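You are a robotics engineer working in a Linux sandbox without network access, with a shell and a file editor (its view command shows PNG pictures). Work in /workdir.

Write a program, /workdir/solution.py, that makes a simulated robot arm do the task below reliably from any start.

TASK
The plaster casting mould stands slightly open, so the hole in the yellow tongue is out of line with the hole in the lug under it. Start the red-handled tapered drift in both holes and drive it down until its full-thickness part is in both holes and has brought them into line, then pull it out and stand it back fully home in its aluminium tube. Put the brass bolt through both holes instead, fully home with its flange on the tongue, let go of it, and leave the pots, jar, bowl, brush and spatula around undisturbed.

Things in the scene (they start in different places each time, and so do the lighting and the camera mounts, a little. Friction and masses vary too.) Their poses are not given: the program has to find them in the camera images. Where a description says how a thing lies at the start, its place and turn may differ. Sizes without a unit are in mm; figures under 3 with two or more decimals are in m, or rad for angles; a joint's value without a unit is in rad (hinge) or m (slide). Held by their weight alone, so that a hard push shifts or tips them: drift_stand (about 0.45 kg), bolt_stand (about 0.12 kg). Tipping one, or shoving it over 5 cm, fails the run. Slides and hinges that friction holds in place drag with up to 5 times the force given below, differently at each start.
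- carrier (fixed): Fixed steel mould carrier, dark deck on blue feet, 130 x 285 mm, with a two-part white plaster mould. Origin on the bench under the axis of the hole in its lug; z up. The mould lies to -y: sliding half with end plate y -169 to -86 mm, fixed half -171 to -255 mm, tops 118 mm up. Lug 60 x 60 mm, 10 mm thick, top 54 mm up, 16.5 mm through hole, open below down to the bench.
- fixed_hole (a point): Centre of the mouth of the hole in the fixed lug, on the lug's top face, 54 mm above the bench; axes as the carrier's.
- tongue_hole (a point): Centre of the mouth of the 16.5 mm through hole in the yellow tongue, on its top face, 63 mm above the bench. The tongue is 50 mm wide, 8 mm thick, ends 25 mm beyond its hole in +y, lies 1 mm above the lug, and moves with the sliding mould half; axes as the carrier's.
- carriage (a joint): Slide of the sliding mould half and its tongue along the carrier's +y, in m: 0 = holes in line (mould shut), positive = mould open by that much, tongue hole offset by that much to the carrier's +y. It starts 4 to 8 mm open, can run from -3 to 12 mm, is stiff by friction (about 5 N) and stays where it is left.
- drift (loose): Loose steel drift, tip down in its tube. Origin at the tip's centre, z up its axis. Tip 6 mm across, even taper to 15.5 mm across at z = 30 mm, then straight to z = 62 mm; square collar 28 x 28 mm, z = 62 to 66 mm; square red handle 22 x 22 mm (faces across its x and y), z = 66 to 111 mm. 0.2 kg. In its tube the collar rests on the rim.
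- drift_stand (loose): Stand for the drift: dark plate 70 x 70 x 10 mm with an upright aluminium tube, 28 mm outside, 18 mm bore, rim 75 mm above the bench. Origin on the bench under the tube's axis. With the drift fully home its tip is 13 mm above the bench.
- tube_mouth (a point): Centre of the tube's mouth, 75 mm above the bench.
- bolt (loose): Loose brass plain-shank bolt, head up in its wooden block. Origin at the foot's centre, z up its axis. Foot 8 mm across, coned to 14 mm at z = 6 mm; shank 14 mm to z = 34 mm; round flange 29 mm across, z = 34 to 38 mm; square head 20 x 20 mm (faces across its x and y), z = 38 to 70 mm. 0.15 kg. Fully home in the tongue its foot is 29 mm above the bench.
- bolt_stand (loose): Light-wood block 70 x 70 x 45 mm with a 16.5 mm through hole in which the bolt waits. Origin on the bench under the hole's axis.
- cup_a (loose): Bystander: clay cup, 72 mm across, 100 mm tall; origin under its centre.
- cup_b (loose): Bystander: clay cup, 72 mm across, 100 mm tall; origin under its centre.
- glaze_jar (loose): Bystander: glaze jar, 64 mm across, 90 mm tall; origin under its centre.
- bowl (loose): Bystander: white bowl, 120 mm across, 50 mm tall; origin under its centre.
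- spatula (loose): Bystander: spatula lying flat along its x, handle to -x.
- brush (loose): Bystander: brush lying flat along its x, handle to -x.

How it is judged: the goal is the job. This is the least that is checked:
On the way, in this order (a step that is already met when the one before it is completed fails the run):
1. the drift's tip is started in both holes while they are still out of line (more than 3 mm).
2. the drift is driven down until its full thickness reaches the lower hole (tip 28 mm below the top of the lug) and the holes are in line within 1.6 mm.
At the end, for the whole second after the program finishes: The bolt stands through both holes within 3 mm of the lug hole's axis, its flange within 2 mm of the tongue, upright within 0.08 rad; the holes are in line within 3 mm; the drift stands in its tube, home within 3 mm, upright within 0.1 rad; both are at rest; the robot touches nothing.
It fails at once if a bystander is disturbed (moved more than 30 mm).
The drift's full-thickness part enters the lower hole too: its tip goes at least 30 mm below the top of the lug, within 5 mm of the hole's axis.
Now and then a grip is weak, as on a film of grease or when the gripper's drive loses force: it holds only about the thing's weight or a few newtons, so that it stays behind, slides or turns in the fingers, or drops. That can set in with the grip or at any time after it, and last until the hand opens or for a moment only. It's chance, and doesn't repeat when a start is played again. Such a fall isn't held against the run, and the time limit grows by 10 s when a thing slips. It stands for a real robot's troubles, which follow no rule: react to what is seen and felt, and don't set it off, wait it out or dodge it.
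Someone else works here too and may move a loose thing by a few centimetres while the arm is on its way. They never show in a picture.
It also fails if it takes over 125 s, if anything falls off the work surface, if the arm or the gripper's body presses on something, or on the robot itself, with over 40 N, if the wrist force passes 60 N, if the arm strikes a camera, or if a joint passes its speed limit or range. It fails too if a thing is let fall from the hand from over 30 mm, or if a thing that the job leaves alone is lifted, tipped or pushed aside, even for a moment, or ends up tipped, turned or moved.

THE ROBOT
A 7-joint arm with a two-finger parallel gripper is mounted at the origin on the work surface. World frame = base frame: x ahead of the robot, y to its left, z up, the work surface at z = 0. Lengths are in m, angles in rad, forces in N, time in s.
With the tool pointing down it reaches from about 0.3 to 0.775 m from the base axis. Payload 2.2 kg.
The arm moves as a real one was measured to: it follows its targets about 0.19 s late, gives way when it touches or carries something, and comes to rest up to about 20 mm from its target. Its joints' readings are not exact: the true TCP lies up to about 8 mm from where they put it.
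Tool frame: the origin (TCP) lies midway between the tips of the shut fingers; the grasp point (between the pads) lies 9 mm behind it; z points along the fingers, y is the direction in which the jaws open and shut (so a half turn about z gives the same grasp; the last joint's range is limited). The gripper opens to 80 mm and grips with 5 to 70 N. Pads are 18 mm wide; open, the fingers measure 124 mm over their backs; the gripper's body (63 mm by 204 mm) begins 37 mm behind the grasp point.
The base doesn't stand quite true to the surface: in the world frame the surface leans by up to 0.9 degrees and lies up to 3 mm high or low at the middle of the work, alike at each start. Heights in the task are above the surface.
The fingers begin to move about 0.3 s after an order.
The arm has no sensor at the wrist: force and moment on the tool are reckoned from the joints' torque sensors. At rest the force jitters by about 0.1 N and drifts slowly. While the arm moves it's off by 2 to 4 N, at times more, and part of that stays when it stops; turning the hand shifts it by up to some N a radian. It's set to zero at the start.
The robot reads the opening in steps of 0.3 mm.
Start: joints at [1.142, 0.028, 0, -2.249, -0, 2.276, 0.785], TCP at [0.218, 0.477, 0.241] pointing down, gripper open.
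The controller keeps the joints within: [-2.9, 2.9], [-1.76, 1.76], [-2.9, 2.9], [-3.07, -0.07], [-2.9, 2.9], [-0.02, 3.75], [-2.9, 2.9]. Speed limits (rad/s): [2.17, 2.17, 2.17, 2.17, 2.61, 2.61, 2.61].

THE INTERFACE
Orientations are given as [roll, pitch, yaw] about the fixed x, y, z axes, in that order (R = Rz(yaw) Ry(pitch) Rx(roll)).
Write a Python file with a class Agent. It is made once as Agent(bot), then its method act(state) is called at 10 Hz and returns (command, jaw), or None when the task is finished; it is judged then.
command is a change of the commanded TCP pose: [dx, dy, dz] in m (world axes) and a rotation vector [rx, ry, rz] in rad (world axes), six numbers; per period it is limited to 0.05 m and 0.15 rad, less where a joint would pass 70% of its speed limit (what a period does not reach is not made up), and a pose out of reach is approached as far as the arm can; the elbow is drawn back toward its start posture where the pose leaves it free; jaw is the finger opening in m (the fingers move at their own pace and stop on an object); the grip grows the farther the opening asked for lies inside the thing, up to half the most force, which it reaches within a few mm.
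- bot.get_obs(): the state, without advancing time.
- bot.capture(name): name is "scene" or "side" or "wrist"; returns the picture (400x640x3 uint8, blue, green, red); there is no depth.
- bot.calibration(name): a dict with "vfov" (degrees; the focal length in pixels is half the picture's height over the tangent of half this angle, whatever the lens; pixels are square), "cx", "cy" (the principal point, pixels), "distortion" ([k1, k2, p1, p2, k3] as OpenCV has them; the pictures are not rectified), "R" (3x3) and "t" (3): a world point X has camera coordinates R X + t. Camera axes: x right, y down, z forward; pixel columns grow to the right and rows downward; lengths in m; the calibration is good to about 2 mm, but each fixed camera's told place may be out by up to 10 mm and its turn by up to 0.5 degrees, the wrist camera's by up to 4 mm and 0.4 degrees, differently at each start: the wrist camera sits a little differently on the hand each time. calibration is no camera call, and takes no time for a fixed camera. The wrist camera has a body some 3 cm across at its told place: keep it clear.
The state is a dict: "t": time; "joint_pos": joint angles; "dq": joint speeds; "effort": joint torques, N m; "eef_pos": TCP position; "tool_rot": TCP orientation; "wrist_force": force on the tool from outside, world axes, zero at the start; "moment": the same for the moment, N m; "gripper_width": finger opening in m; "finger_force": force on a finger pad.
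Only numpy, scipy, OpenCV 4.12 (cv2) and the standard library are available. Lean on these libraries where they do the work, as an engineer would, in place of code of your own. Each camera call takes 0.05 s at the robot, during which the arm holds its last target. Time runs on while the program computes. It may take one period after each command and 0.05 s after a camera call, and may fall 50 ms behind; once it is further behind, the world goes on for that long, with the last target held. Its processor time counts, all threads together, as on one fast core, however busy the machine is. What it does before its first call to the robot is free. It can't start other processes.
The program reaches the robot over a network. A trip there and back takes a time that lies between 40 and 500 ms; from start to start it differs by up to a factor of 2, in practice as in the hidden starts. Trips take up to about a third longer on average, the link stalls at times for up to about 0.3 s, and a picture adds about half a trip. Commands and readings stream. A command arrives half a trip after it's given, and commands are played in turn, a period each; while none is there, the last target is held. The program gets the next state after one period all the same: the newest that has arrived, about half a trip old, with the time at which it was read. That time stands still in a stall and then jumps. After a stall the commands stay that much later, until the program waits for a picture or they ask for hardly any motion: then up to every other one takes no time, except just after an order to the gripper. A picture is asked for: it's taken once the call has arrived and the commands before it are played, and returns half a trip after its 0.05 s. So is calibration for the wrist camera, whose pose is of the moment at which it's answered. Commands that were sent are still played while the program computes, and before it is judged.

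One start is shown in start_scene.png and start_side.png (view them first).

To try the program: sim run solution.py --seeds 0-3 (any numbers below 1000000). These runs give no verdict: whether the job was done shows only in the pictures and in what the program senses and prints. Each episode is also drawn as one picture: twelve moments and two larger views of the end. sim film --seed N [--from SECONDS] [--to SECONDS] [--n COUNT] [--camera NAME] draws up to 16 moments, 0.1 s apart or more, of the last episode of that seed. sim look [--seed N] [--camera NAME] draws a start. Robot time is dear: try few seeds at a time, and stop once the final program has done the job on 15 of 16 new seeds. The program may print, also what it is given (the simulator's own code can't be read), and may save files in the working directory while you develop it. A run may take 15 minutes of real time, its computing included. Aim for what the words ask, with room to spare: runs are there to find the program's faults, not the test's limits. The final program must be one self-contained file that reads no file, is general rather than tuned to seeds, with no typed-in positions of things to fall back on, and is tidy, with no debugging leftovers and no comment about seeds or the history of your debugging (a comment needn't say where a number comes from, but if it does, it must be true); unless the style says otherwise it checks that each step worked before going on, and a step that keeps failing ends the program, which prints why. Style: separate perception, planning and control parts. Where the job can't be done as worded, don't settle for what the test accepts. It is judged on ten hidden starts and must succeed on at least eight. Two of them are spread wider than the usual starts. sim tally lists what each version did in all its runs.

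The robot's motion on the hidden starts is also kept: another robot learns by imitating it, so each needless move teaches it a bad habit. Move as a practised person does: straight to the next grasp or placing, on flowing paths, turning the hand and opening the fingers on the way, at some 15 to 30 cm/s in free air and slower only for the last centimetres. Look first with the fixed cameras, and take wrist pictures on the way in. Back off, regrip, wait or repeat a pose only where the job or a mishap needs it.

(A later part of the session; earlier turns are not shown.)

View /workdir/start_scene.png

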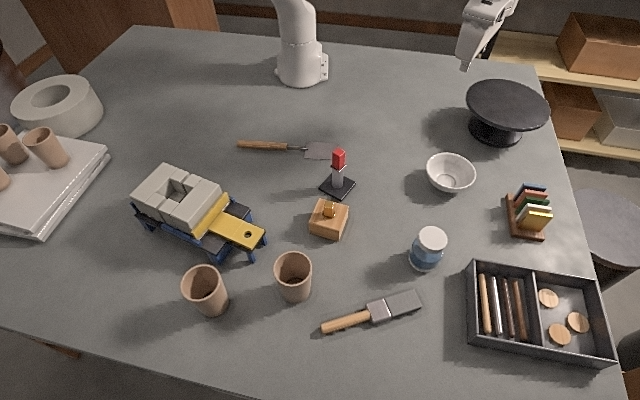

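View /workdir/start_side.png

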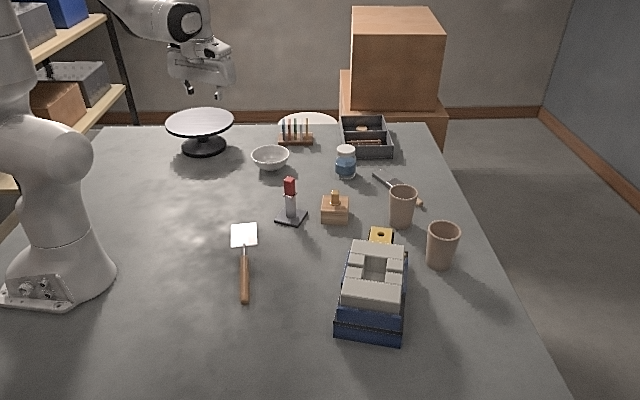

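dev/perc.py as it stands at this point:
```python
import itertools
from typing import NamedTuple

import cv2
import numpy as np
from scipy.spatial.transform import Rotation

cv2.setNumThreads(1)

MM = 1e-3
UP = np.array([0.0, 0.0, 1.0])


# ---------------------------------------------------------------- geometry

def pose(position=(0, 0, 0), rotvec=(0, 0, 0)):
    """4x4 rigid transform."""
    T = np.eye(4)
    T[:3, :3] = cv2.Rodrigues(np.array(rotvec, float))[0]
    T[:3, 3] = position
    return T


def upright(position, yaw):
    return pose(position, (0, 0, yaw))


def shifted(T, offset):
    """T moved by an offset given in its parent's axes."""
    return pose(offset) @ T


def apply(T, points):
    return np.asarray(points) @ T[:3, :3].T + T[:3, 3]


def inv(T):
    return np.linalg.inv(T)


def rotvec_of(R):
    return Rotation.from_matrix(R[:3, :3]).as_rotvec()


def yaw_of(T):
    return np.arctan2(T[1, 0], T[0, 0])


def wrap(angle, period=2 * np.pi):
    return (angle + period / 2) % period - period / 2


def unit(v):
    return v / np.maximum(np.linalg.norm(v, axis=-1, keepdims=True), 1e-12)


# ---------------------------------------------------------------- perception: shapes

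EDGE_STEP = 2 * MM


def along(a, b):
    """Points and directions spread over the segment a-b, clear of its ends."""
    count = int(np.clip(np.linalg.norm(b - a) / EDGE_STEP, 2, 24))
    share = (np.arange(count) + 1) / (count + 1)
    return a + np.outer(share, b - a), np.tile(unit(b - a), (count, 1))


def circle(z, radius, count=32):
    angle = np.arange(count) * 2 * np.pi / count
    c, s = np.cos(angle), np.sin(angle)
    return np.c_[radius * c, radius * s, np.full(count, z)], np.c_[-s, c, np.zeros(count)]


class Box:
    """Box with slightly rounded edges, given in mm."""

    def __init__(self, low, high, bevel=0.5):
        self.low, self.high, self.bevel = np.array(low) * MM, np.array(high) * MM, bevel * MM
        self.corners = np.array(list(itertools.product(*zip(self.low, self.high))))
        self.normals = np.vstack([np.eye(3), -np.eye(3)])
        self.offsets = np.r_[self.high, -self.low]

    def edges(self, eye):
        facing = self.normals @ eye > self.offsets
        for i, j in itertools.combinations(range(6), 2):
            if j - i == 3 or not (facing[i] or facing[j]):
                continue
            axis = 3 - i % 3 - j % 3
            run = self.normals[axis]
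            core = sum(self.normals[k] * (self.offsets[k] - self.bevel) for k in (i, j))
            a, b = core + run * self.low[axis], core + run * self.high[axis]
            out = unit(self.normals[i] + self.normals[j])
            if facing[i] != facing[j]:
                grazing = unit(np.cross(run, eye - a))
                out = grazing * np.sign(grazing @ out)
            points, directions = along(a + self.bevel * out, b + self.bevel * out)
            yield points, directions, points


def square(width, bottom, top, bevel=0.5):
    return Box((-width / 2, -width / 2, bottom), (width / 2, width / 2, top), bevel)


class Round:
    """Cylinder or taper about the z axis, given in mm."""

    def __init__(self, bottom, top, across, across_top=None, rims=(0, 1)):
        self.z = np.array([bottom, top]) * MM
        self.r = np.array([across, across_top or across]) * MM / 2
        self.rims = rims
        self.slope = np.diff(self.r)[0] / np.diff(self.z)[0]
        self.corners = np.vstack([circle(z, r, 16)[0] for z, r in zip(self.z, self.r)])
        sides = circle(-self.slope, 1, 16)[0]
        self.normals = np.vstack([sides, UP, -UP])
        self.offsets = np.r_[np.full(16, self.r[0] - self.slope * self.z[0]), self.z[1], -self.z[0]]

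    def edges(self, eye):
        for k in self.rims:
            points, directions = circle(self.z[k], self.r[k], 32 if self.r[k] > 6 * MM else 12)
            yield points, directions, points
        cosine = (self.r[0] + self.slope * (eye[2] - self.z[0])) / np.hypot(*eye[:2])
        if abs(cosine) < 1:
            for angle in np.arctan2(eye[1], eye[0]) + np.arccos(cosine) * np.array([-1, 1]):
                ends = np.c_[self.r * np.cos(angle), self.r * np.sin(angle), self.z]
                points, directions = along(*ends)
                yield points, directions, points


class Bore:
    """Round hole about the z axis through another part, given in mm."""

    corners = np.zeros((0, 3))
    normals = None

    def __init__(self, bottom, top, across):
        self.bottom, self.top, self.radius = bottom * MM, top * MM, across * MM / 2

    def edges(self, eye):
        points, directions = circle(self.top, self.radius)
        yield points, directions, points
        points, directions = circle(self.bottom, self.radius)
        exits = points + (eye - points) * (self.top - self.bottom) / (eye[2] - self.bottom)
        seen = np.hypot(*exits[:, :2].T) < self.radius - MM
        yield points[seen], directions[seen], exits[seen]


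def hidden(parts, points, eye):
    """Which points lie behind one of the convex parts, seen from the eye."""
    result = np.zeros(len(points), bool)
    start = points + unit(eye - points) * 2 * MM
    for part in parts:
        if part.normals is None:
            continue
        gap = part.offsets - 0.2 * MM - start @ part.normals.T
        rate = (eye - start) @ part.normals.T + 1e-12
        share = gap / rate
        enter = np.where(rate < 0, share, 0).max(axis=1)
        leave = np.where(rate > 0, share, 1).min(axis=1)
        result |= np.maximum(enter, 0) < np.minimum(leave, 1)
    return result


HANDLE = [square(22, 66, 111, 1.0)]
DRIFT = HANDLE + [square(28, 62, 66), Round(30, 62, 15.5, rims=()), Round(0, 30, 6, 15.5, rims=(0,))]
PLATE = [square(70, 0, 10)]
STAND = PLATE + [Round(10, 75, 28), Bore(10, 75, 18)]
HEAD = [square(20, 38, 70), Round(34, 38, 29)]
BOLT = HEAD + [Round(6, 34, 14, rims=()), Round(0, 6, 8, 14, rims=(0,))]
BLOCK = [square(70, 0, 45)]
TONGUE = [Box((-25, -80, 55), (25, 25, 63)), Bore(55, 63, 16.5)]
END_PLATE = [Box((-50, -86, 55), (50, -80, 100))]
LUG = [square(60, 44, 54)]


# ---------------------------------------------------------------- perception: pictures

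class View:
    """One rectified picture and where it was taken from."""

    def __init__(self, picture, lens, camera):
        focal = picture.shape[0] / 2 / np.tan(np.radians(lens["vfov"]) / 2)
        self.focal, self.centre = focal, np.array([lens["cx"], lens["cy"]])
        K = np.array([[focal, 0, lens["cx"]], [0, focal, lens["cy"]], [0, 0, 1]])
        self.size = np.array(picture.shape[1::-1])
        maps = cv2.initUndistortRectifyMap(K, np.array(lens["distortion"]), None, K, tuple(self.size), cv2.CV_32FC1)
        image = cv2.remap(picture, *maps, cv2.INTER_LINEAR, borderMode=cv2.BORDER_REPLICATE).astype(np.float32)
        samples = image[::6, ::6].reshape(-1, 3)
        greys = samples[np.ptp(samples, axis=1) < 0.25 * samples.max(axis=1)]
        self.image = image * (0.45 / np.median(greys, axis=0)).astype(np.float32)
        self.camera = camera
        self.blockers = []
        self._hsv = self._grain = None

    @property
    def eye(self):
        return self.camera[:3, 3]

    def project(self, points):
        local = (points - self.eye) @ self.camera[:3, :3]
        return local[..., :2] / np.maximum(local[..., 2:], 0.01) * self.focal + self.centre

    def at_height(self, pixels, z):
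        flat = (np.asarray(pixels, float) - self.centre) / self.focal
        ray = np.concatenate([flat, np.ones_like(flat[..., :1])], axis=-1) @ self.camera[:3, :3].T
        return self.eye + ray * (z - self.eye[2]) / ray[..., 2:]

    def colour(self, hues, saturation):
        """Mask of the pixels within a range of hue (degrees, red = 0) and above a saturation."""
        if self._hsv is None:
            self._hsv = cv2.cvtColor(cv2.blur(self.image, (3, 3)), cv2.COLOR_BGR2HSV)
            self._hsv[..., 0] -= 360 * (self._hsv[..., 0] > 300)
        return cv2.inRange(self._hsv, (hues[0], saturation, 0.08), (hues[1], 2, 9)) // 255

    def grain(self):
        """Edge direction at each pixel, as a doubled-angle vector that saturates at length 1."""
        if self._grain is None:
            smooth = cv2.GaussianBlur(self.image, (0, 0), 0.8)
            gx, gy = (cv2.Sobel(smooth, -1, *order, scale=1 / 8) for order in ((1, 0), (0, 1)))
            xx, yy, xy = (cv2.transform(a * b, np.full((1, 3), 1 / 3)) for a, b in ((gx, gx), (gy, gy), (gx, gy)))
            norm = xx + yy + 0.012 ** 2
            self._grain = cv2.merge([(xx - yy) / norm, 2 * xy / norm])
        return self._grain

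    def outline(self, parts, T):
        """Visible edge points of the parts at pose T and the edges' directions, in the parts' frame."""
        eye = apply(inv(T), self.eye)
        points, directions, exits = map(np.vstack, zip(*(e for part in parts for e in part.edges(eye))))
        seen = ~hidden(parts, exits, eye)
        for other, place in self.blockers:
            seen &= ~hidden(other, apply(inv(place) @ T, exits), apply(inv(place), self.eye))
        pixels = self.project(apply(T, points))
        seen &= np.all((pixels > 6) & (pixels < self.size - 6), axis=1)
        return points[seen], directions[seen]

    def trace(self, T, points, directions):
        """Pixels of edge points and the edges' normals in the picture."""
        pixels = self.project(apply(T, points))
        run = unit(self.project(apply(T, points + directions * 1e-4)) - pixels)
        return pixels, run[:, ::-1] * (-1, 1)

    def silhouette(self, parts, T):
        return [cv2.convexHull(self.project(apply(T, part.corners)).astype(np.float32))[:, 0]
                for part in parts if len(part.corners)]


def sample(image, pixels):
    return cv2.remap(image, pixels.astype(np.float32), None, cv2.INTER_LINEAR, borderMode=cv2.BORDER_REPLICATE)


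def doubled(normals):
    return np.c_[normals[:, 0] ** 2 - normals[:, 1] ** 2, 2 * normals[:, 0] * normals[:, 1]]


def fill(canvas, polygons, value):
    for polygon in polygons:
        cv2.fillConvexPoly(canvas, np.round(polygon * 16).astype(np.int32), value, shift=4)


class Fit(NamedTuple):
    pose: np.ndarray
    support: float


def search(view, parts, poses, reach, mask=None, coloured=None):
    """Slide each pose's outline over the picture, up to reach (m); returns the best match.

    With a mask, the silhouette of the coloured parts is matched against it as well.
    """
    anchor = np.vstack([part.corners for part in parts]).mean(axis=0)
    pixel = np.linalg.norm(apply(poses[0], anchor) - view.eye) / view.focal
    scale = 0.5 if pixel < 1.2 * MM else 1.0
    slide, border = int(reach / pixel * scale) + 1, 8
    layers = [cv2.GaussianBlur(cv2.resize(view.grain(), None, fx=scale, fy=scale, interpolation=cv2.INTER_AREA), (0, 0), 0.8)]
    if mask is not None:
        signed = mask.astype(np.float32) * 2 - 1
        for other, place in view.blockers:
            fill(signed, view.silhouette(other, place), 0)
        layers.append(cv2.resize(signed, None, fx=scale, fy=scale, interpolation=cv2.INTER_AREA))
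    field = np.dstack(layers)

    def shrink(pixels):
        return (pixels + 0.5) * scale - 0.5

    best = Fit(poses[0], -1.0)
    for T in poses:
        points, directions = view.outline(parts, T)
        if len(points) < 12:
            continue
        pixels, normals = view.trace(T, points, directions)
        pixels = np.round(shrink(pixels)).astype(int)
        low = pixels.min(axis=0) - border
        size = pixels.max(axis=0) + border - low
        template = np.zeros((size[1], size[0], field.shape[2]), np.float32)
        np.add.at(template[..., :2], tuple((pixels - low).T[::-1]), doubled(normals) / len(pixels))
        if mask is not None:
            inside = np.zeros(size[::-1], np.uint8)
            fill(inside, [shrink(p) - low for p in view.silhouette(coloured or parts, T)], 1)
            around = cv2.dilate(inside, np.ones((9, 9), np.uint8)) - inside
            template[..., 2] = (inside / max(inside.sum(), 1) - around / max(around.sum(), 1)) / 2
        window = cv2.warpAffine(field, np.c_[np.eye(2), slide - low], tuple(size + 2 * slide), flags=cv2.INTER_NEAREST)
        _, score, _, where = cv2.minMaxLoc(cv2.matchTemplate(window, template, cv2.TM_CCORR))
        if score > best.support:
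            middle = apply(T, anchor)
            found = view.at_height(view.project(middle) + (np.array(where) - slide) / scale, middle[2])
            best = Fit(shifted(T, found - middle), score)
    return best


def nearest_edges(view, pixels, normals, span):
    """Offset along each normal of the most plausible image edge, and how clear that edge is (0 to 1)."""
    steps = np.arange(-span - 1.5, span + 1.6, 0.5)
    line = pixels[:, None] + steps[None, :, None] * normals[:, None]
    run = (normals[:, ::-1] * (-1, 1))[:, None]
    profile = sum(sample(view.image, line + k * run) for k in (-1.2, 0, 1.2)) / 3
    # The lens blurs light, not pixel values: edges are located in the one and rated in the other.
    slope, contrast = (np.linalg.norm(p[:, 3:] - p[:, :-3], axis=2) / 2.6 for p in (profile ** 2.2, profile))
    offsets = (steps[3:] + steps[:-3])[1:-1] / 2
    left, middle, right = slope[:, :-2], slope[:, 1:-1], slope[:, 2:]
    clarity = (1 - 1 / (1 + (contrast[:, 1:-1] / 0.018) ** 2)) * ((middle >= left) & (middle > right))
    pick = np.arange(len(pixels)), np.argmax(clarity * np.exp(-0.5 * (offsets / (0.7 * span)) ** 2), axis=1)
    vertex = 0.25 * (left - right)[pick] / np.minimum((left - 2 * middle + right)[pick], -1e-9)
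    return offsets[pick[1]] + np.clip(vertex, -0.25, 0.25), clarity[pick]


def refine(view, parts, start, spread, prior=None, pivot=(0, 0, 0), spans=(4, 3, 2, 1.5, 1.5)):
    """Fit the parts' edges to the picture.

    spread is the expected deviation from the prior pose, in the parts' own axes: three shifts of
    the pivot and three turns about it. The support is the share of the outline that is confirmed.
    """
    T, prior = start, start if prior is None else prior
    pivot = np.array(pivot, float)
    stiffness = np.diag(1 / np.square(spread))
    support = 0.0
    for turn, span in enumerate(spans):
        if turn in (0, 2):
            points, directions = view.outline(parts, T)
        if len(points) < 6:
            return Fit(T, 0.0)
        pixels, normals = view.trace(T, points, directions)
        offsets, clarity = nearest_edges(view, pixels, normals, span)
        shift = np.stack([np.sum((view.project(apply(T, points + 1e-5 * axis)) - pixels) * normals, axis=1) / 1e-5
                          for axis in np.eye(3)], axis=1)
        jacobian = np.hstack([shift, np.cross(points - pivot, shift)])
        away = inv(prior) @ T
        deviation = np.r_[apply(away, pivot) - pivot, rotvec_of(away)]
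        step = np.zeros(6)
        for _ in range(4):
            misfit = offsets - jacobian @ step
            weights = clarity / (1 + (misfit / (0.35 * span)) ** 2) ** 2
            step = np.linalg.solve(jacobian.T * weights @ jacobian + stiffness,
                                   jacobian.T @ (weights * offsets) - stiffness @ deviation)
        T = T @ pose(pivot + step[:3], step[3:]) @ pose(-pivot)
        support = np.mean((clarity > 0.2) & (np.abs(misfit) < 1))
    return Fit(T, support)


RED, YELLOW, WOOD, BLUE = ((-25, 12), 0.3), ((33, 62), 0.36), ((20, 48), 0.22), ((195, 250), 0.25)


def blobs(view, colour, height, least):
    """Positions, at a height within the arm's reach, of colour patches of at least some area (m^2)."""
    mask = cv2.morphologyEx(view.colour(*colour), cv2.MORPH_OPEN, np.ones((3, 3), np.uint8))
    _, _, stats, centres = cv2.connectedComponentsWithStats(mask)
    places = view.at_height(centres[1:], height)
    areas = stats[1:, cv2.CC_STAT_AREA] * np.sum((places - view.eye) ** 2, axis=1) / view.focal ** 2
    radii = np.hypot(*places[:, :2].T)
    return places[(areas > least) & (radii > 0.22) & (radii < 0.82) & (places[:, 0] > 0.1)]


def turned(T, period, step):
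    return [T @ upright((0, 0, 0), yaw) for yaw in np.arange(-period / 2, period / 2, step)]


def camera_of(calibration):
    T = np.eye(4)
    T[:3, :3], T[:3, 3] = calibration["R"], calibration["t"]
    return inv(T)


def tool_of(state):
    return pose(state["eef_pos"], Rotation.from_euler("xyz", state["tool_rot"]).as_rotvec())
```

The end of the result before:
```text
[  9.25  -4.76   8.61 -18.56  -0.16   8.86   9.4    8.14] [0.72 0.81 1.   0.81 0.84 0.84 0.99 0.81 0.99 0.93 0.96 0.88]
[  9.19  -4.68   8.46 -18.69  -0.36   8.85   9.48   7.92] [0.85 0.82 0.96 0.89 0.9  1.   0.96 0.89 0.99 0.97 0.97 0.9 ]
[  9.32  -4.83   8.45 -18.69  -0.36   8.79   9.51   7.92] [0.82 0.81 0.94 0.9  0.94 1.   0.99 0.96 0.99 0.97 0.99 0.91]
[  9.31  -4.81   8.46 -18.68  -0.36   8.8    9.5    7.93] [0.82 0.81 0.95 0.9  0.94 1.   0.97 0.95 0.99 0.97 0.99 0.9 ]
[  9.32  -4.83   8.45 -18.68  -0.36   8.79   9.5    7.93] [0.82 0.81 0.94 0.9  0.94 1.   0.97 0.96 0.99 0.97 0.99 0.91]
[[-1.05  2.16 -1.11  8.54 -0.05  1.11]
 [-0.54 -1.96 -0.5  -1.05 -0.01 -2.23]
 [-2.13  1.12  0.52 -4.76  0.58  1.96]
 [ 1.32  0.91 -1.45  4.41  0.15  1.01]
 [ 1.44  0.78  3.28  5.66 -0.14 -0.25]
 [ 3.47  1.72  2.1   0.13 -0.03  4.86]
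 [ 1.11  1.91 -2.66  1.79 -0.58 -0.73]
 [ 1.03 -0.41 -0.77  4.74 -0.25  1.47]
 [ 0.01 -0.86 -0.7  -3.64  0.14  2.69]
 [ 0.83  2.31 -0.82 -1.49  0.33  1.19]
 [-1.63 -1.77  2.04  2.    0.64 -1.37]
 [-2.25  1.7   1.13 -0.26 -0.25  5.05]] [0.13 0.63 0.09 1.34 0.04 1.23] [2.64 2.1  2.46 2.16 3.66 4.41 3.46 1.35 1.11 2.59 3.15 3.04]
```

```bash
cd /workdir; python3 - <<'E'
s=open('dev/perc.py').read()
a=s.index("HANDLE = [square"); b=s.index("# ---------------------------------------------------------------- perception: pictures")
s=s[:a]+'''class PadOutline:
    """The clear edges of both finger pads in the tool frame, as measured in wrist pictures."""

    normals = None
    LINES = np.array([[(9.3, 0.65, -4.8), (9.3, 8.8, -4.8)],
                      [(9.3, 8.8, -4.8), (8.45, 9.5, -18.7)],
                      [(8.45, 7.9, -18.7), (-8.45, 7.9, -18.7)],
                      [(-8.45, 7.9, -18.7), (-8.45, 0.15, -18.7)],
                      [(-8.45, -0.35, -18.7), (-8.45, -0.35, -12.7)]]) * MM

    def __init__(self, opening):
        lines = np.vstack([(self.LINES + (0, opening / 2, 0)) * (1, side, 1) for side in (1, -1)])
        self.corners = np.vstack([np.linspace(a, b, 12)[2:-2] for a, b in lines])
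        self.directions = np.repeat(unit(lines[:, 1] - lines[:, 0]), 8, axis=0)

    def edges(self, eye):
        yield self.corners, self.directions, self.corners


def fingers(opening):
    """Rough solids of the fingers in the tool frame, for what they hide."""
    half = opening / MM / 2
    return [Box((-11, min(y), z[0]), (11, max(y), z[1]))
            for side in (1, -1) for depth, z in ((16, (-20, -2)), (28, (-50, -20)))
            for y in [(side * (half - 0.3), side * (half + depth))]]


HANDLE = [square(22, 66, 111, 1.0)]
GRIP_END = HANDLE + [square(28, 62, 66)]
DRIFT = GRIP_END + [Round(30, 62, 15.5, rims=()), Round(0, 30, 6, 15.5, rims=(0,))]
STAND = [square(70, 0, 10), Round(10, 75, 28), Bore(10, 75, 18)]
HEAD = [square(20, 38, 70, 1.0), Round(34, 38, 29)]
BOLT = HEAD + [Round(6, 34, 14, rims=()), Round(0, 6, 8, 14, rims=(0,))]
BLOCK = [square(70, 0, 45)]
TONGUE = [Box((-25, -86, 55), (25, 25, 63)), Bore(55, 63, 16.5)]
END_PLATE = [Box((-55, -92, 57), (55, -86, 100))]
DECK = [square(60, 44, 54), Box((-65, -255, 44), (65, -30, 54))]
MOULD = [Box((-58, -255, 54), (58, -86, 118))]


'''+s[b:]
s=s.replace("import itertools\n","import itertools\nfrom collections import deque\n")
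open('dev/perc.py','w').write(s)
E
cat > dev/rest.py <<'E'


class Trouble(Exception):
    """A step did not work."""


class Dropped(Trouble):
    """The held thing has left the fingers."""


class Pin(NamedTuple):
    """A thing that is held by its square top end and put into holes; lengths from its lower end."""
    name: str
    parts: list
    length: float
    width: float
    grip: float
    shoulder: float


DRIFT_PIN = Pin("drift", DRIFT, 111 * MM, 22 * MM, 73 * MM, 62 * MM)
BOLT_PIN = Pin("bolt", BOLT, 70 * MM, 20 * MM, 50 * MM, 34 * MM)
TUBE_TOP, BLOCK_TOP, TONGUE_TOP, LUG_TOP = 75 * MM, 45 * MM, 63 * MM, 54 * MM
QUARTER = np.pi / 2
ON_BENCH = (0.01, 0.01, 0.005, 0.012, 0.012, 0.3)
FROM_AFAR = (0.01, 0.01, 1e-4, 1e-4, 1e-4, 0.3)


def best_of(fits):
    return max(fits, key=lambda fit: fit.support, default=Fit(np.eye(4), 0.0))


def confirmed(fit, least, what):
    if fit.support < least:
        raise Trouble(f"cannot make out {what} (match {fit.support:.2f})")
    return fit.pose


class Eyes:
    """Takes the pictures and finds the things in them."""

    def __init__(self, bot):
        self.bot = bot
        before = bot.get_obs()["t"]
        self.lens = bot.calibration("wrist")
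        state = bot.get_obs()
        self.trip = state["t"] - before
        self.mount = inv(tool_of(state)) @ camera_of(self.lens)
        self._correct_mount(View(bot.capture("wrist"), self.lens, self.mount), state["gripper_width"])

    def _correct_mount(self, view, opening):
        """The pads' place in the picture tells where the camera really sits on the hand."""
        pads = [PadOutline(opening)]
        starts = (search(view, pads, [pose((0, 0, z * MM))], 6 * MM).pose for z in (-3, -1, 1, 3))
        fit = best_of(refine(view, pads, start, (0.003,) * 6, prior=np.eye(4)) for start in starts)
        if fit.support > 0.55:
            self.mount = inv(fit.pose) @ self.mount

    def fixed_view(self, name):
        calibration = self.bot.calibration(name)
        return View(self.bot.capture(name), calibration, camera_of(calibration))

    def wrist_view(self):
        picture = self.bot.capture("wrist")
        state = self.bot.get_obs()
        view = View(picture, self.lens, tool_of(state) @ self.mount)
        view.blockers.append((fingers(state["gripper_width"]), tool_of(state)))
        return view, state

    @staticmethod
    def _spot(view, parts, colour, height, area, rise, period, reach):
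        """Best match of the parts among all patches of their colour."""
        mask = view.colour(*colour)
        return best_of(search(view, parts, turned(upright((x, y, rise), 0), period, 0.15), reach, mask)
                       for x, y, _ in blobs(view, colour, height, area))

    def survey(self, view):
        """Rough poses of the drift, the tongue, the block and the bolt from a fixed camera."""
        spans = (2, 1.5, 1.5)
        drift = confirmed(self._spot(view, HANDLE, RED, 0.1, 3e-4, TUBE_TOP - DRIFT_PIN.shoulder, QUARTER, 0.01),
                          1.0, "the drift")
        drift = refine(view, GRIP_END, drift, FROM_AFAR, spans=spans).pose
        view.blockers.append((HANDLE, drift))
        tongue = confirmed(self._spot(view, TONGUE + END_PLATE, YELLOW, TONGUE_TOP, 2e-3, 0, 2 * np.pi, 0.08),
                           0.8, "the tongue")
        tongue = refine(view, TONGUE, tongue, FROM_AFAR, spans=spans).pose
        view.blockers.append((TONGUE + END_PLATE, tongue))
        block = confirmed(self._spot(view, BLOCK, WOOD, 0.03, 3e-3, 0, QUARTER, 0.04), 1.0, "the bolt's block")
        block = refine(view, BLOCK, block, FROM_AFAR, spans=spans).pose
        bolt = search(view, HEAD, turned(shifted(block, UP * (BLOCK_TOP - BOLT_PIN.shoulder)), QUARTER, 0.13), 2 * MM)
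        return drift, tongue, block, refine(view, HEAD, bolt.pose, FROM_AFAR, spans=spans).pose

    @staticmethod
    def _close_up(view, parts, guess, reach, period, height, colour=None, coloured=None):
        """Pose of parts that stand on the bench within reach of a guess, from a wrist picture."""
        mask = view.colour(*colour) if colour else None
        rough = search(view, parts, turned(guess, period, 0.12), reach, mask, coloured).pose
        starts = (search(view, parts, turned(shifted(rough, UP * dz), 0.16, 0.04), 4 * MM, mask, coloured).pose
                  for dz in (-5 * MM, 0, 5 * MM))
        return best_of(refine(view, parts, start, ON_BENCH, prior=rough, pivot=UP * height) for start in starts)

    def drift_in_stand(self, view, guess):
        drift = confirmed(self._close_up(view, GRIP_END, guess, 0.07, QUARTER, 0.09, RED, HANDLE), 0.5, "the drift")
        return drift, shifted(drift, UP * (DRIFT_PIN.shoulder - TUBE_TOP))

    def stand(self, view, guess):
        return confirmed(self._close_up(view, STAND, guess, 0.06, QUARTER, TUBE_TOP), 0.4, "the drift's stand")

    def bolt_in_block(self, view, guess):
        block = confirmed(self._close_up(view, BLOCK, guess, 0.07, QUARTER, BLOCK_TOP, WOOD), 0.5, "the bolt's block")
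        seat = block @ pose(UP * (BLOCK_TOP - BOLT_PIN.shoulder))
        rough = search(view, HEAD, turned(seat, QUARTER, 0.08), 2 * MM).pose
        bolt = refine(view, HEAD, rough, (0.001, 0.001, 0.0005, 0.003, 0.003, 0.3))
        return confirmed(bolt, 0.35, "the bolt"), block

    def holes(self, view, guess, opening):
        """Pose of the tongue (origin under its hole) and how far the mould stands open."""
        tongue = confirmed(self._close_up(view, TONGUE, guess, 0.025, 0.24, TONGUE_TOP, YELLOW), 0.45, "the tongue")
        view.blockers.append((TONGUE + END_PLATE + MOULD, tongue))
        only_y = (2e-4, 0.004, 2e-4, 1e-3, 1e-3, 1e-3)
        deck = best_of(refine(view, DECK, tongue @ pose((0, -opening + dy * MM, 0)), only_y, spans=(2, 1.5, 1.5))
                       for dy in (0, -1.5, 1.5))
        return tongue, (inv(deck.pose) @ tongue)[1, 3] if deck.support > 0.35 else opening

    def held(self, view, tool, pin, grasp):
        """Pose of the held pin in the tool frame."""
        prior = tool @ grasp
        spread = (0.003, 0.0007, 0.003, 0.006, 0.03, 0.01)
        starts = (search(view, pin.parts, [shifted(prior, UP * dz * MM)], 3 * MM).pose for dz in (-3, 0, 3))
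        fit = best_of(refine(view, pin.parts, start, spread, prior=prior, pivot=UP * pin.grip) for start in starts)
        print(f"held {pin.name} {fit.support:.2f}", (inv(prior) @ fit.pose)[:3, 3] / MM, rotvec_of(inv(prior) @ fit.pose))
        view.blockers.append((pin.parts, fit.pose))
        return inv(tool) @ confirmed(fit, 0.3, f"the {pin.name} in the hand")


# ---------------------------------------------------------------- planning

PERIOD = 0.1
SPEED, TURN_RATE = 0.3, 1.3
FLIP = pose(rotvec=(np.pi, 0, 0))
BODY_HALF, BODY_ABOVE_TCP = np.array([31.5, 102]) * MM, 46 * MM


def hand_at(position, yaw):
    """Tool pose pointing down."""
    return upright(position, yaw) @ FLIP


def ease(share):
    share = np.clip(share, 0, 1)
    return share * share * (3 - 2 * share)


def duration(distance, angle=0.0):
    """Time for an eased stroke within the speed and acceleration that the arm is driven at."""
    return max(1.5 * abs(distance) / SPEED, np.sqrt(6 * abs(distance) / 1.3),
               1.5 * abs(angle) / TURN_RATE, np.sqrt(6 * abs(angle) / 6.0), PERIOD)


def path(start, end, over=None, clear=None):
    """Tool poses, a period apart, of one flowing move.

    The hand rises to the height 'over', sets off sideways once above 'clear', and sinks as it arrives.
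    """
    top = max(start[2, 3], end[2, 3], over or 0)
    rise, sink = top - start[2, 3], top - end[2, 3]
    across = (end - start)[:3, 3] * (1, 1, 0)
    turn = rotvec_of(end @ start.T if False else end[:3, :3] @ start[:3, :3].T)
    t_rise, t_sink = duration(rise), duration(sink)
    t_across = duration(np.linalg.norm(across), np.linalg.norm(turn))
    set_off = 0.0
    while clear and start[2, 3] + rise * ease(set_off / t_rise) < min(clear, top) - 1e-6:
        set_off += PERIOD / 4
    if over is None:
        sink_from, t_sink = 0.0, max(t_sink, t_across)
    else:
        sink_from = max(t_rise, set_off + t_across - 0.6 * t_sink)
    for t in np.arange(PERIOD, max(t_rise, set_off + t_across, sink_from + t_sink) + PERIOD, PERIOD):
        share = ease((t - set_off) / t_across)
        T = pose(rotvec=turn * share) @ start
        T[:3, 3] = start[:3, 3] + across * share + UP * (rise * ease(t / t_rise) - sink * ease((t - sink_from) / t_sink))
        yield T


def footprint(parts, T):
    """Outline on the bench and top height of something tall."""
    corners = apply(T, np.vstack([part.corners for part in parts]))
    return cv2.convexHull(corners[:, :2].astype(np.float32))[:, 0], corners[:, 2].max()


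def overlaps(outline, centre, half, yaw):
    """Whether a convex outline meets a rectangle."""
    box = cv2.boxPoints((tuple(centre[:2] / MM), tuple(2 * np.asarray(half) / MM), np.degrees(yaw)))
    return cv2.intersectConvexConvex(box, outline / np.float32(MM))[0] > 0


def cruise_height(a, b, obstacles):
    """Height at which whatever hangs lowest passes from a to b over the bystanders and obstacles."""
    span = (b - a)[:2]
    half = (np.linalg.norm(span) / 2 + 0.03, 0.05)
    tops = [top for outline, top in obstacles if overlaps(outline, (a + b) / 2, half, np.arctan2(*span[::-1]))]
    return max([0.1] + tops) + 0.02


def plan_grasp(pin, T, yaws, obstacles):
    """Tool pose for taking an upright pin: the body clear of obstacles, the least turning between the yaws."""
    options = []
    for quarter in range(4):
        yaw = yaw_of(T) + quarter * QUARTER
        yaw = 0.8 + wrap(yaw - 0.8)
        grip = apply(T, UP * pin.grip)
        if not -1.7 < yaw - np.arctan2(grip[1], grip[0]) < 2.7:
            continue
        tops = [top for outline, top in obstacles if overlaps(outline, grip, BODY_HALF + 0.012, yaw)]
        lift = max([0] + [top + 0.01 - BODY_ABOVE_TCP - grip[2] for top in tops])
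        cost = sum((yaw - other) ** 2 for other in yaws) + 2000 * lift
        options.append((cost, yaw, grip + UP * min(lift, pin.length - pin.grip - 0.012)))
    _, yaw, grip = min(options, key=lambda option: option[0])
    return hand_at(grip, yaw)


def drift_track(opening):
    """Depths of the drift's tip below the tongue's top, and its offsets from the tongue's hole along y.

    The tip enters where the holes overlap, then moves to the lug's axis as the taper fills its hole.
    """
    middle = opening / 2
    fills = 9 * MM + (5.25 * MM - middle) / 4.75 * 30
    return ([0, 8 * MM, max(fills, 13 * MM), 39 * MM],
            [-min(middle, 3.3 * MM), -middle, -middle, -opening])


# ---------------------------------------------------------------- control

class Arm:
    """Streams reference poses, trimming them by the error that the arm is seen to leave."""

    def __init__(self, state, trip):
        self.state = state
        self.reference = self.sent = tool_of(state)
        self.jaw = state["gripper_width"]
        self.delay = int(round((1.1 * trip + 0.23) / PERIOD))
        self.trim = np.zeros(6)
        self.history = deque([(self.reference, self.trim)] * 20, maxlen=20)
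        self.point = np.zeros(3)
        self.holding = None

    @property
    def tool(self):
        return tool_of(self.state)

    @property
    def force(self):
        return np.array(self.state["wrist_force"])

    def error(self):
        """Offset and turn from the working point to the nearest place on its recent reference."""
        tool = self.tool
        recent = [T for T, _ in list(self.history)[-self.delay - 4:len(self.history) - self.delay + 3]]
        gaps = np.array([np.r_[apply(T, self.point) - apply(tool, self.point), rotvec_of(T @ inv(tool))] for T in recent])
        gaps = np.linspace(gaps[:-1], gaps[1:], 11).reshape(-1, 6)
        return gaps[np.argmin(np.linalg.norm(gaps * (1, 1, 1, 0.1, 0.1, 0.1), axis=1))]

    def learn(self, gains):
        """Move the trim toward cancelling the error, allowing for trim that has yet to take effect."""
        lever = self.reference[:3, :3] @ self.point
        pending = self.trim - self.history[-self.delay][1]
        pending[:3] += np.cross(pending[3:], lever)
        change = gains * (self.error() - pending)
        change[:3] -= np.cross(change[3:], lever)
        limit = np.repeat([0.03, 0.06], 3)
        self.trim = np.clip(self.trim + change, -limit, limit)

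    def step(self, reference=None, gains=None):
        """One period."""
        if gains is not None:
            self.learn(gains)
        if reference is not None:
            self.reference = reference
        self.history.append((self.reference, self.trim))
        target = pose(rotvec=self.trim[3:]) @ self.reference
        target[:3, 3] = self.reference[:3, 3] + self.trim[:3]
        command = np.r_[(target - self.sent)[:3, 3], rotvec_of(target @ inv(self.sent))]
        self.sent = target
        yield command, self.jaw
        if self.holding and self.state["gripper_width"] < self.holding.width - 3 * MM:
            pin, self.holding = self.holding, None
            raise Dropped(f"the {pin.name} slipped out of the fingers")

    def wait(self, periods):
        for _ in range(periods):
            yield from self.step()

    def follow(self, poses, gains=None):
        for reference in poses:
            yield from self.step(reference, gains)

    def rested(self, state):
        """Take up a reading made with all commands played and the arm at rest."""
        self.state = state
        self.history.extend([(self.reference, self.trim)] * 20)
        self.learn(np.ones(6))

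    def lower(self, place, start, end, speed, gains, lead, limit):
        """Go down the poses place(depth) until the end is reached or something resists.

        The reference never leads the arm by more than 'lead', which bounds the force whatever the
        link's delay. Returns the depth reached.
        """
        origin = apply(place(0.0), self.point)[2]
        idle = self.force[2]
        depth, best, stalled = start, -np.inf, 0
        while True:
            reached = origin - apply(self.tool, self.point)[2]
            push = self.force[2] - idle
            stalled = 0 if reached > best + 0.3 * MM else stalled + 1
            best = reached if stalled == 0 else best
            if reached > end - 1.0 * MM or push > limit(reached) or stalled > self.delay + 8:
                return reached, push
            depth = min(depth + speed(depth) * PERIOD, end, max(depth, reached + lead(depth)))
            yield from self.step(place(depth), gains(reached, push))

    def close_on(self, pin):
        self.jaw = pin.width - 8 * MM
        for _ in range(self.delay + 14):
            yield from self.step()
            if self.state["finger_force"] > 20:
                break
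        width = self.state["gripper_width"]
        if abs(width - pin.width) > 2.5 * MM:
            raise Trouble(f"the fingers closed to {width / MM:.1f} mm on the {pin.name}")
        self.holding = pin

    def release(self, opening):
        width, self.holding, self.jaw = self.state["gripper_width"], None, opening
        self.point = np.zeros(3)
        yield from self.wait(5)


# ---------------------------------------------------------------- the job

OPEN = 46 * MM
FREE = np.array([0.4, 0.4, 0.25, 0.12, 0.12, 0.12])
SIDEWAYS = np.array([0.4, 0.4, 0, 0, 0, 0])


class Agent:
    def __init__(self, bot):
        self.bot = bot
        self.arm = None
        self.steps = self.job()

    def act(self, state):
        if self.arm:
            self.arm.state = state
        try:
            return next(self.steps, None)
        except Trouble as trouble:
            print(f"Stopped: {trouble}")
            return None

    def job(self):
        self.eyes = Eyes(self.bot)
        drift, self.tongue, self.block, bolt = self.eyes.survey(self.eyes.fixed_view("scene"))
        self.arm = arm = Arm(self.bot.get_obs(), self.eyes.trip)
        self.opening = 6 * MM
        mould = footprint(MOULD, self.tongue)
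        yaw = yaw_of(self.tongue)

        drift, self.stand = yield from self.take(DRIFT_PIN, drift, lambda v: self.eyes.drift_in_stand(v, drift), yaw, [mould])
        yield from self.drive(yaw)
        drift = yield from self.stow([mould])
        obstacles = [mould, footprint(GRIP_END, drift)]
        yield from self.take(BOLT_PIN, bolt, lambda v: self.eyes.bolt_in_block(v, self.block), yaw + QUARTER, obstacles)
        yield from self.bolt(yaw + QUARTER, obstacles)
        yield from arm.follow(path(arm.reference, shifted(arm.reference, UP * 0.06)))
        yield from self.look()

    def look(self):
        yield from self.arm.wait(3)
        view, state = self.eyes.wrist_view()
        print("look t", state["t"], "dq", np.abs(state["dq"]).max())
        self.arm.rested(state)
        return view

    def take(self, pin, guess, find, next_yaw, obstacles):
        arm = self.arm
        yaws = (yaw_of(arm.reference), next_yaw)
        arm.jaw = OPEN
        above = pin.length - pin.grip
        hover = shifted(plan_grasp(pin, guess, yaws, obstacles), UP * (above + 0.033))
        if arm.reference[2, 3] > 0.2:
            yield from arm.follow(path(arm.reference, hover))
        else:
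            yield from arm.follow(path(arm.reference, hover, 0.145, 0.132))
        place, holder = find((yield from self.look()))
        target = plan_grasp(pin, place, (yaw_of(hover), yaw_of(hover), next_yaw), obstacles)
        print("take", pin.name, place[:3, 3] / MM, yaw_of(place), guess[:3, 3] / MM, yaw_of(guess))
        reached, push = yield from self.approach(target, above, 0, 0.06, lambda d: 8)
        print("  at", reached / MM, push, arm.error() / MM)
        yield from arm.close_on(pin)
        height = (arm.tool[2, 3] - place[2, 3])
        offset = (inv(arm.tool) @ place @ pose(UP * height))[0, 3]
        self.grasp = pose((offset, 0, height)) @ FLIP
        arm.point = self.grasp[:3, 3]
        return place, holder

    def approach(self, target, mouth, beyond, speed, limit, track=None, lead=None):
        """Down to the tool pose 'target'; in line with it from 'mouth' above it on."""
        arm = self.arm
        start = arm.reference
        gap = apply(start, arm.point)[2] - apply(target, arm.point)[2]
        offset = apply(start, arm.point) - apply(target, arm.point) - UP * gap
        turn = rotvec_of(start @ inv(target))
        run = gap - mouth - 10 * MM
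        time = max(duration(np.linalg.norm(offset), np.linalg.norm(turn)), run / 0.05)

        def place(depth):
            share = 1 - ease((depth + gap) / run)
            T = pose(rotvec=turn * share) @ target
            T[:3, 3] += apply(target, arm.point) - apply(T, arm.point) + offset * share - UP * depth
            return shifted(T, track(depth + mouth)) if track else T

        def pace(depth):
            return run / time if depth < -mouth - 10 * MM else speed

        return (yield from arm.lower(place, -gap, beyond, pace,
                                     lambda d, push: FREE if d < -mouth else SIDEWAYS if push < 4 and not track else None,
                                     lead or (lambda d: 0.05), limit))

    def carry(self, pin, to, yaw, gap, out_of, obstacles):
        arm = self.arm
        hover = hand_at(to + UP * gap, yaw) @ pose(-self.grasp[:3, 3])
        hang = self.grasp[2, 3]
        over = cruise_height(arm.reference[:3, 3], to, obstacles) + hang
        yield from arm.follow(path(arm.reference, hover, over, out_of + hang + 0.03))
        view = yield from self.look()
        self.grasp = self.eyes.held(view, arm.tool, pin, self.grasp)
        arm.point = self.grasp[:3, 3]
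        return view

    def seated(self, T, height):
        """Tool pose with the held pin's lower end at a height on the axis of T."""
        yaw = yaw_of(self.arm.reference @ self.grasp)
        return T @ upright(UP * height, yaw - yaw_of(T)) @ inv(self.grasp)

    def drive(self, yaw):
        arm = self.arm
        view = yield from self.carry(DRIFT_PIN, apply(self.tongue, (0, -0.003, TONGUE_TOP)), yaw, 0.04, TUBE_TOP, [])
        self.tongue, self.opening = self.eyes.holes(view, self.tongue, self.opening)
        print("holes", self.tongue[:3, 3] / MM, rotvec_of(self.tongue), self.opening / MM)
        depths, offsets = drift_track(self.opening)
        reached, push = yield from self.approach(
            self.seated(self.tongue, LUG_TOP - 0.04), 0.049, 0, 0.022, lambda d: 35,
            lambda depth: self.tongue[:3, 1] * np.interp(depth, depths, offsets),
            lambda d: 0.05 if d < -0.059 else 0.014)
        print("driven", reached / MM, push, arm.state["t"])
        yield from self.look()
        self.tongue = self.tongue @ pose((0, -self.opening + 0.5 * MM, 0))
        self.opening = 0.5 * MM

    def stow(self, obstacles):
        arm = self.arm
        view = yield from self.carry(DRIFT_PIN, apply(self.stand, UP * TUBE_TOP), yaw_of(arm.reference), 0.04, TONGUE_TOP, [])
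        stand = self.eyes.stand(view, self.stand)
        print("stand", stand[:3, 3] / MM, self.stand[:3, 3] / MM, rotvec_of(stand))
        reached, push = yield from self.approach(self.seated(stand, 0.013), 0.062, 0.004, 0.03, lambda d: 10, lambda d: np.zeros(3), lambda d: 0.02)
        print("stowed", reached / MM, push, arm.state["t"])
        drift = arm.tool @ self.grasp
        yield from arm.release(OPEN)
        return drift

    def bolt(self, yaw, obstacles):
        arm = self.arm
        view = yield from self.carry(BOLT_PIN, apply(self.tongue, UP * TONGUE_TOP), yaw, 0.03, BLOCK_TOP, obstacles[1:])
        self.tongue, self.opening = self.eyes.holes(view, self.tongue, self.opening)
        print("holes", self.tongue[:3, 3] / MM, rotvec_of(self.tongue), self.opening / MM)
        between = self.tongue @ pose((0, -self.opening / 2, 0))
        reached, push = yield from self.approach(self.seated(between, 0.029), 0.034, 0.004, 0.025, lambda d: 10, lambda d: np.zeros(3), lambda d: 0.02)
        print("bolted", reached / MM, push, arm.state["t"])
        yield from arm.release(OPEN)
E
cat dev/perc.py dev/rest.py > solution.py
cat > dev/rec.py <<'E'
"""Runs solution.py and saves what it saw."""
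import sys, pickle, os, glob, time
import numpy as np
np.set_printoptions(precision=3, suppress=True, linewidth=160)
S={}
exec(compile(open('/workdir/solution.py').read(),'solution.py','exec'),S)
class Bot:
    def __init__(s,b,o): s.b=b; s.o=o
    def get_obs(s): return s.b.get_obs()
    def calibration(s,n):
        c=s.b.calibration(n); s.o.cal[n]=c; return c
    def capture(s,n):
        im=s.b.capture(n); a=s.o.a
        s.o.pics.append(dict(name=n,im=im,st=s.b.get_obs(),**{k:np.copy(getattr(a,k)) for k in ('grasp','tongue','stand','block','opening') if hasattr(a,k)})); return im
class Agent:
    def __init__(s,bot):
        s.cal={}; s.pics=[]; s.log=[]; s.a=S['Agent'](Bot(bot,s))
        s.f='/workdir/data/r_%03d.pk'%len(glob.glob('/workdir/data/r_*.pk')); open(s.f,'wb').close(); print(s.f)
    def save(s):
        pickle.dump(dict(cal=s.cal,pics=s.pics,log=s.log,mount=s.a.eyes.mount,trip=s.a.eyes.trip),open(s.f,'wb'))
    def act(s,st):
        r=None
        try: r=s.a.act(st)
        finally:
            a=s.a.arm
            if a: s.log.append((st,a.reference,a.trim,a.point,a.jaw))
            if r is None or len(s.log)%25==0: s.save()
        return r
E
cat > dev/lg.py <<'E'
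import sys,pickle; sys.path.insert(0,'.')
from solution import *
np.set_printoptions(precision=1,suppress=True,linewidth=200,floatmode='fixed',sign=' ')
d=pickle.load(open('data/r_%03d.pk'%int(sys.argv[1]),'rb')); a,b=float(sys.argv[2]),float(sys.argv[3]); print('trip',d['trip'])
f=lambda v:' '.join('%6.1f'%x for x in v)
for st,ref,trim,pt,jaw in d['log']:
    if a<=st['t']<=b:
        T=tool_of(st); print('%5.2f'%st['t'],'|',f(apply(ref,pt)/MM),'|',f((apply(T,pt)-apply(ref,pt))/MM),'|',f(rotvec_of(T@inv(ref))/MM),'|',f(trim[:3]/MM),'| F',f(st['wrist_force']),'| %.1f %.0f'%(st['gripper_width']/MM,st['finger_force']))
E
sim run dev/rec.py --seeds 3
```

```text
seed 3: ran (41.13 s, 1.32 s of it while the program computed)
  peaks (forces smoothed over 0.04 s; joint_speed as a share of its limit): {'wrist_N': 8.37, 'joint_speed': 0.59}
  printed:
    /workdir/data/r_000.pk
    look t 4.8667 dq 0.03172497562421674
    take drift [536.099 158.684  14.123] 0.28723041932188914 [536.274 164.584  13.   ] 0.30104450615128775
      at 0.40362842595109694 0.0923789219791421 [-0.03  -0.892  0.404  0.497 -3.655 -0.425]
    look t 10.375 dq 0.010536270678545078
    held drift 0.65 [ 2.558 -0.929  0.47 ] [-0.009 -0.047  0.003]
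    holes [437.071  35.966   1.207] [-0.006 -0.004  0.076] 4.366217445429838
    driven -19.058261944383176 11.320366983482392 16.5333
    look t 17.3833 dq 0.0012496109974778214
    look t 19.6 dq 0.0047421169673364195
    held drift 0.78 [0.758 0.022 0.378] [-0.    -0.007  0.   ]
    stand [543.144 159.185  -0.028] [536.099 158.684   1.123] [-0.01  -0.017  0.178]
    stowed -2.3935577028075943 4.937992487681384 25.1417
    look t 27.8 dq 0.006024096542064247
    take bolt [639.216 193.829  16.275] 0.5493129492003613 [634.632 201.367  11.   ] 0.5554792893640991
      at -0.44137541733879626 1.974308175996253 [  0.804   0.744  -0.069   5.024  -5.876 -10.007]
    look t 33.2333 dq 0.0008958189835257395
    held bolt 0.72 [-2.018 -0.008 -3.141] [-0.002 -0.009  0.   ]
    holes [437.131  34.003   0.016] [-0.012 -0.005  0.076] 2.9310221310347724
    bolted -0.5629242888265246 1.6277085736858017 37.7417
    look t 39.6667 dq 0.008757706885422347
seed 3 drawn, picture: /workdir/pics/film_19_3.png
1 run
```

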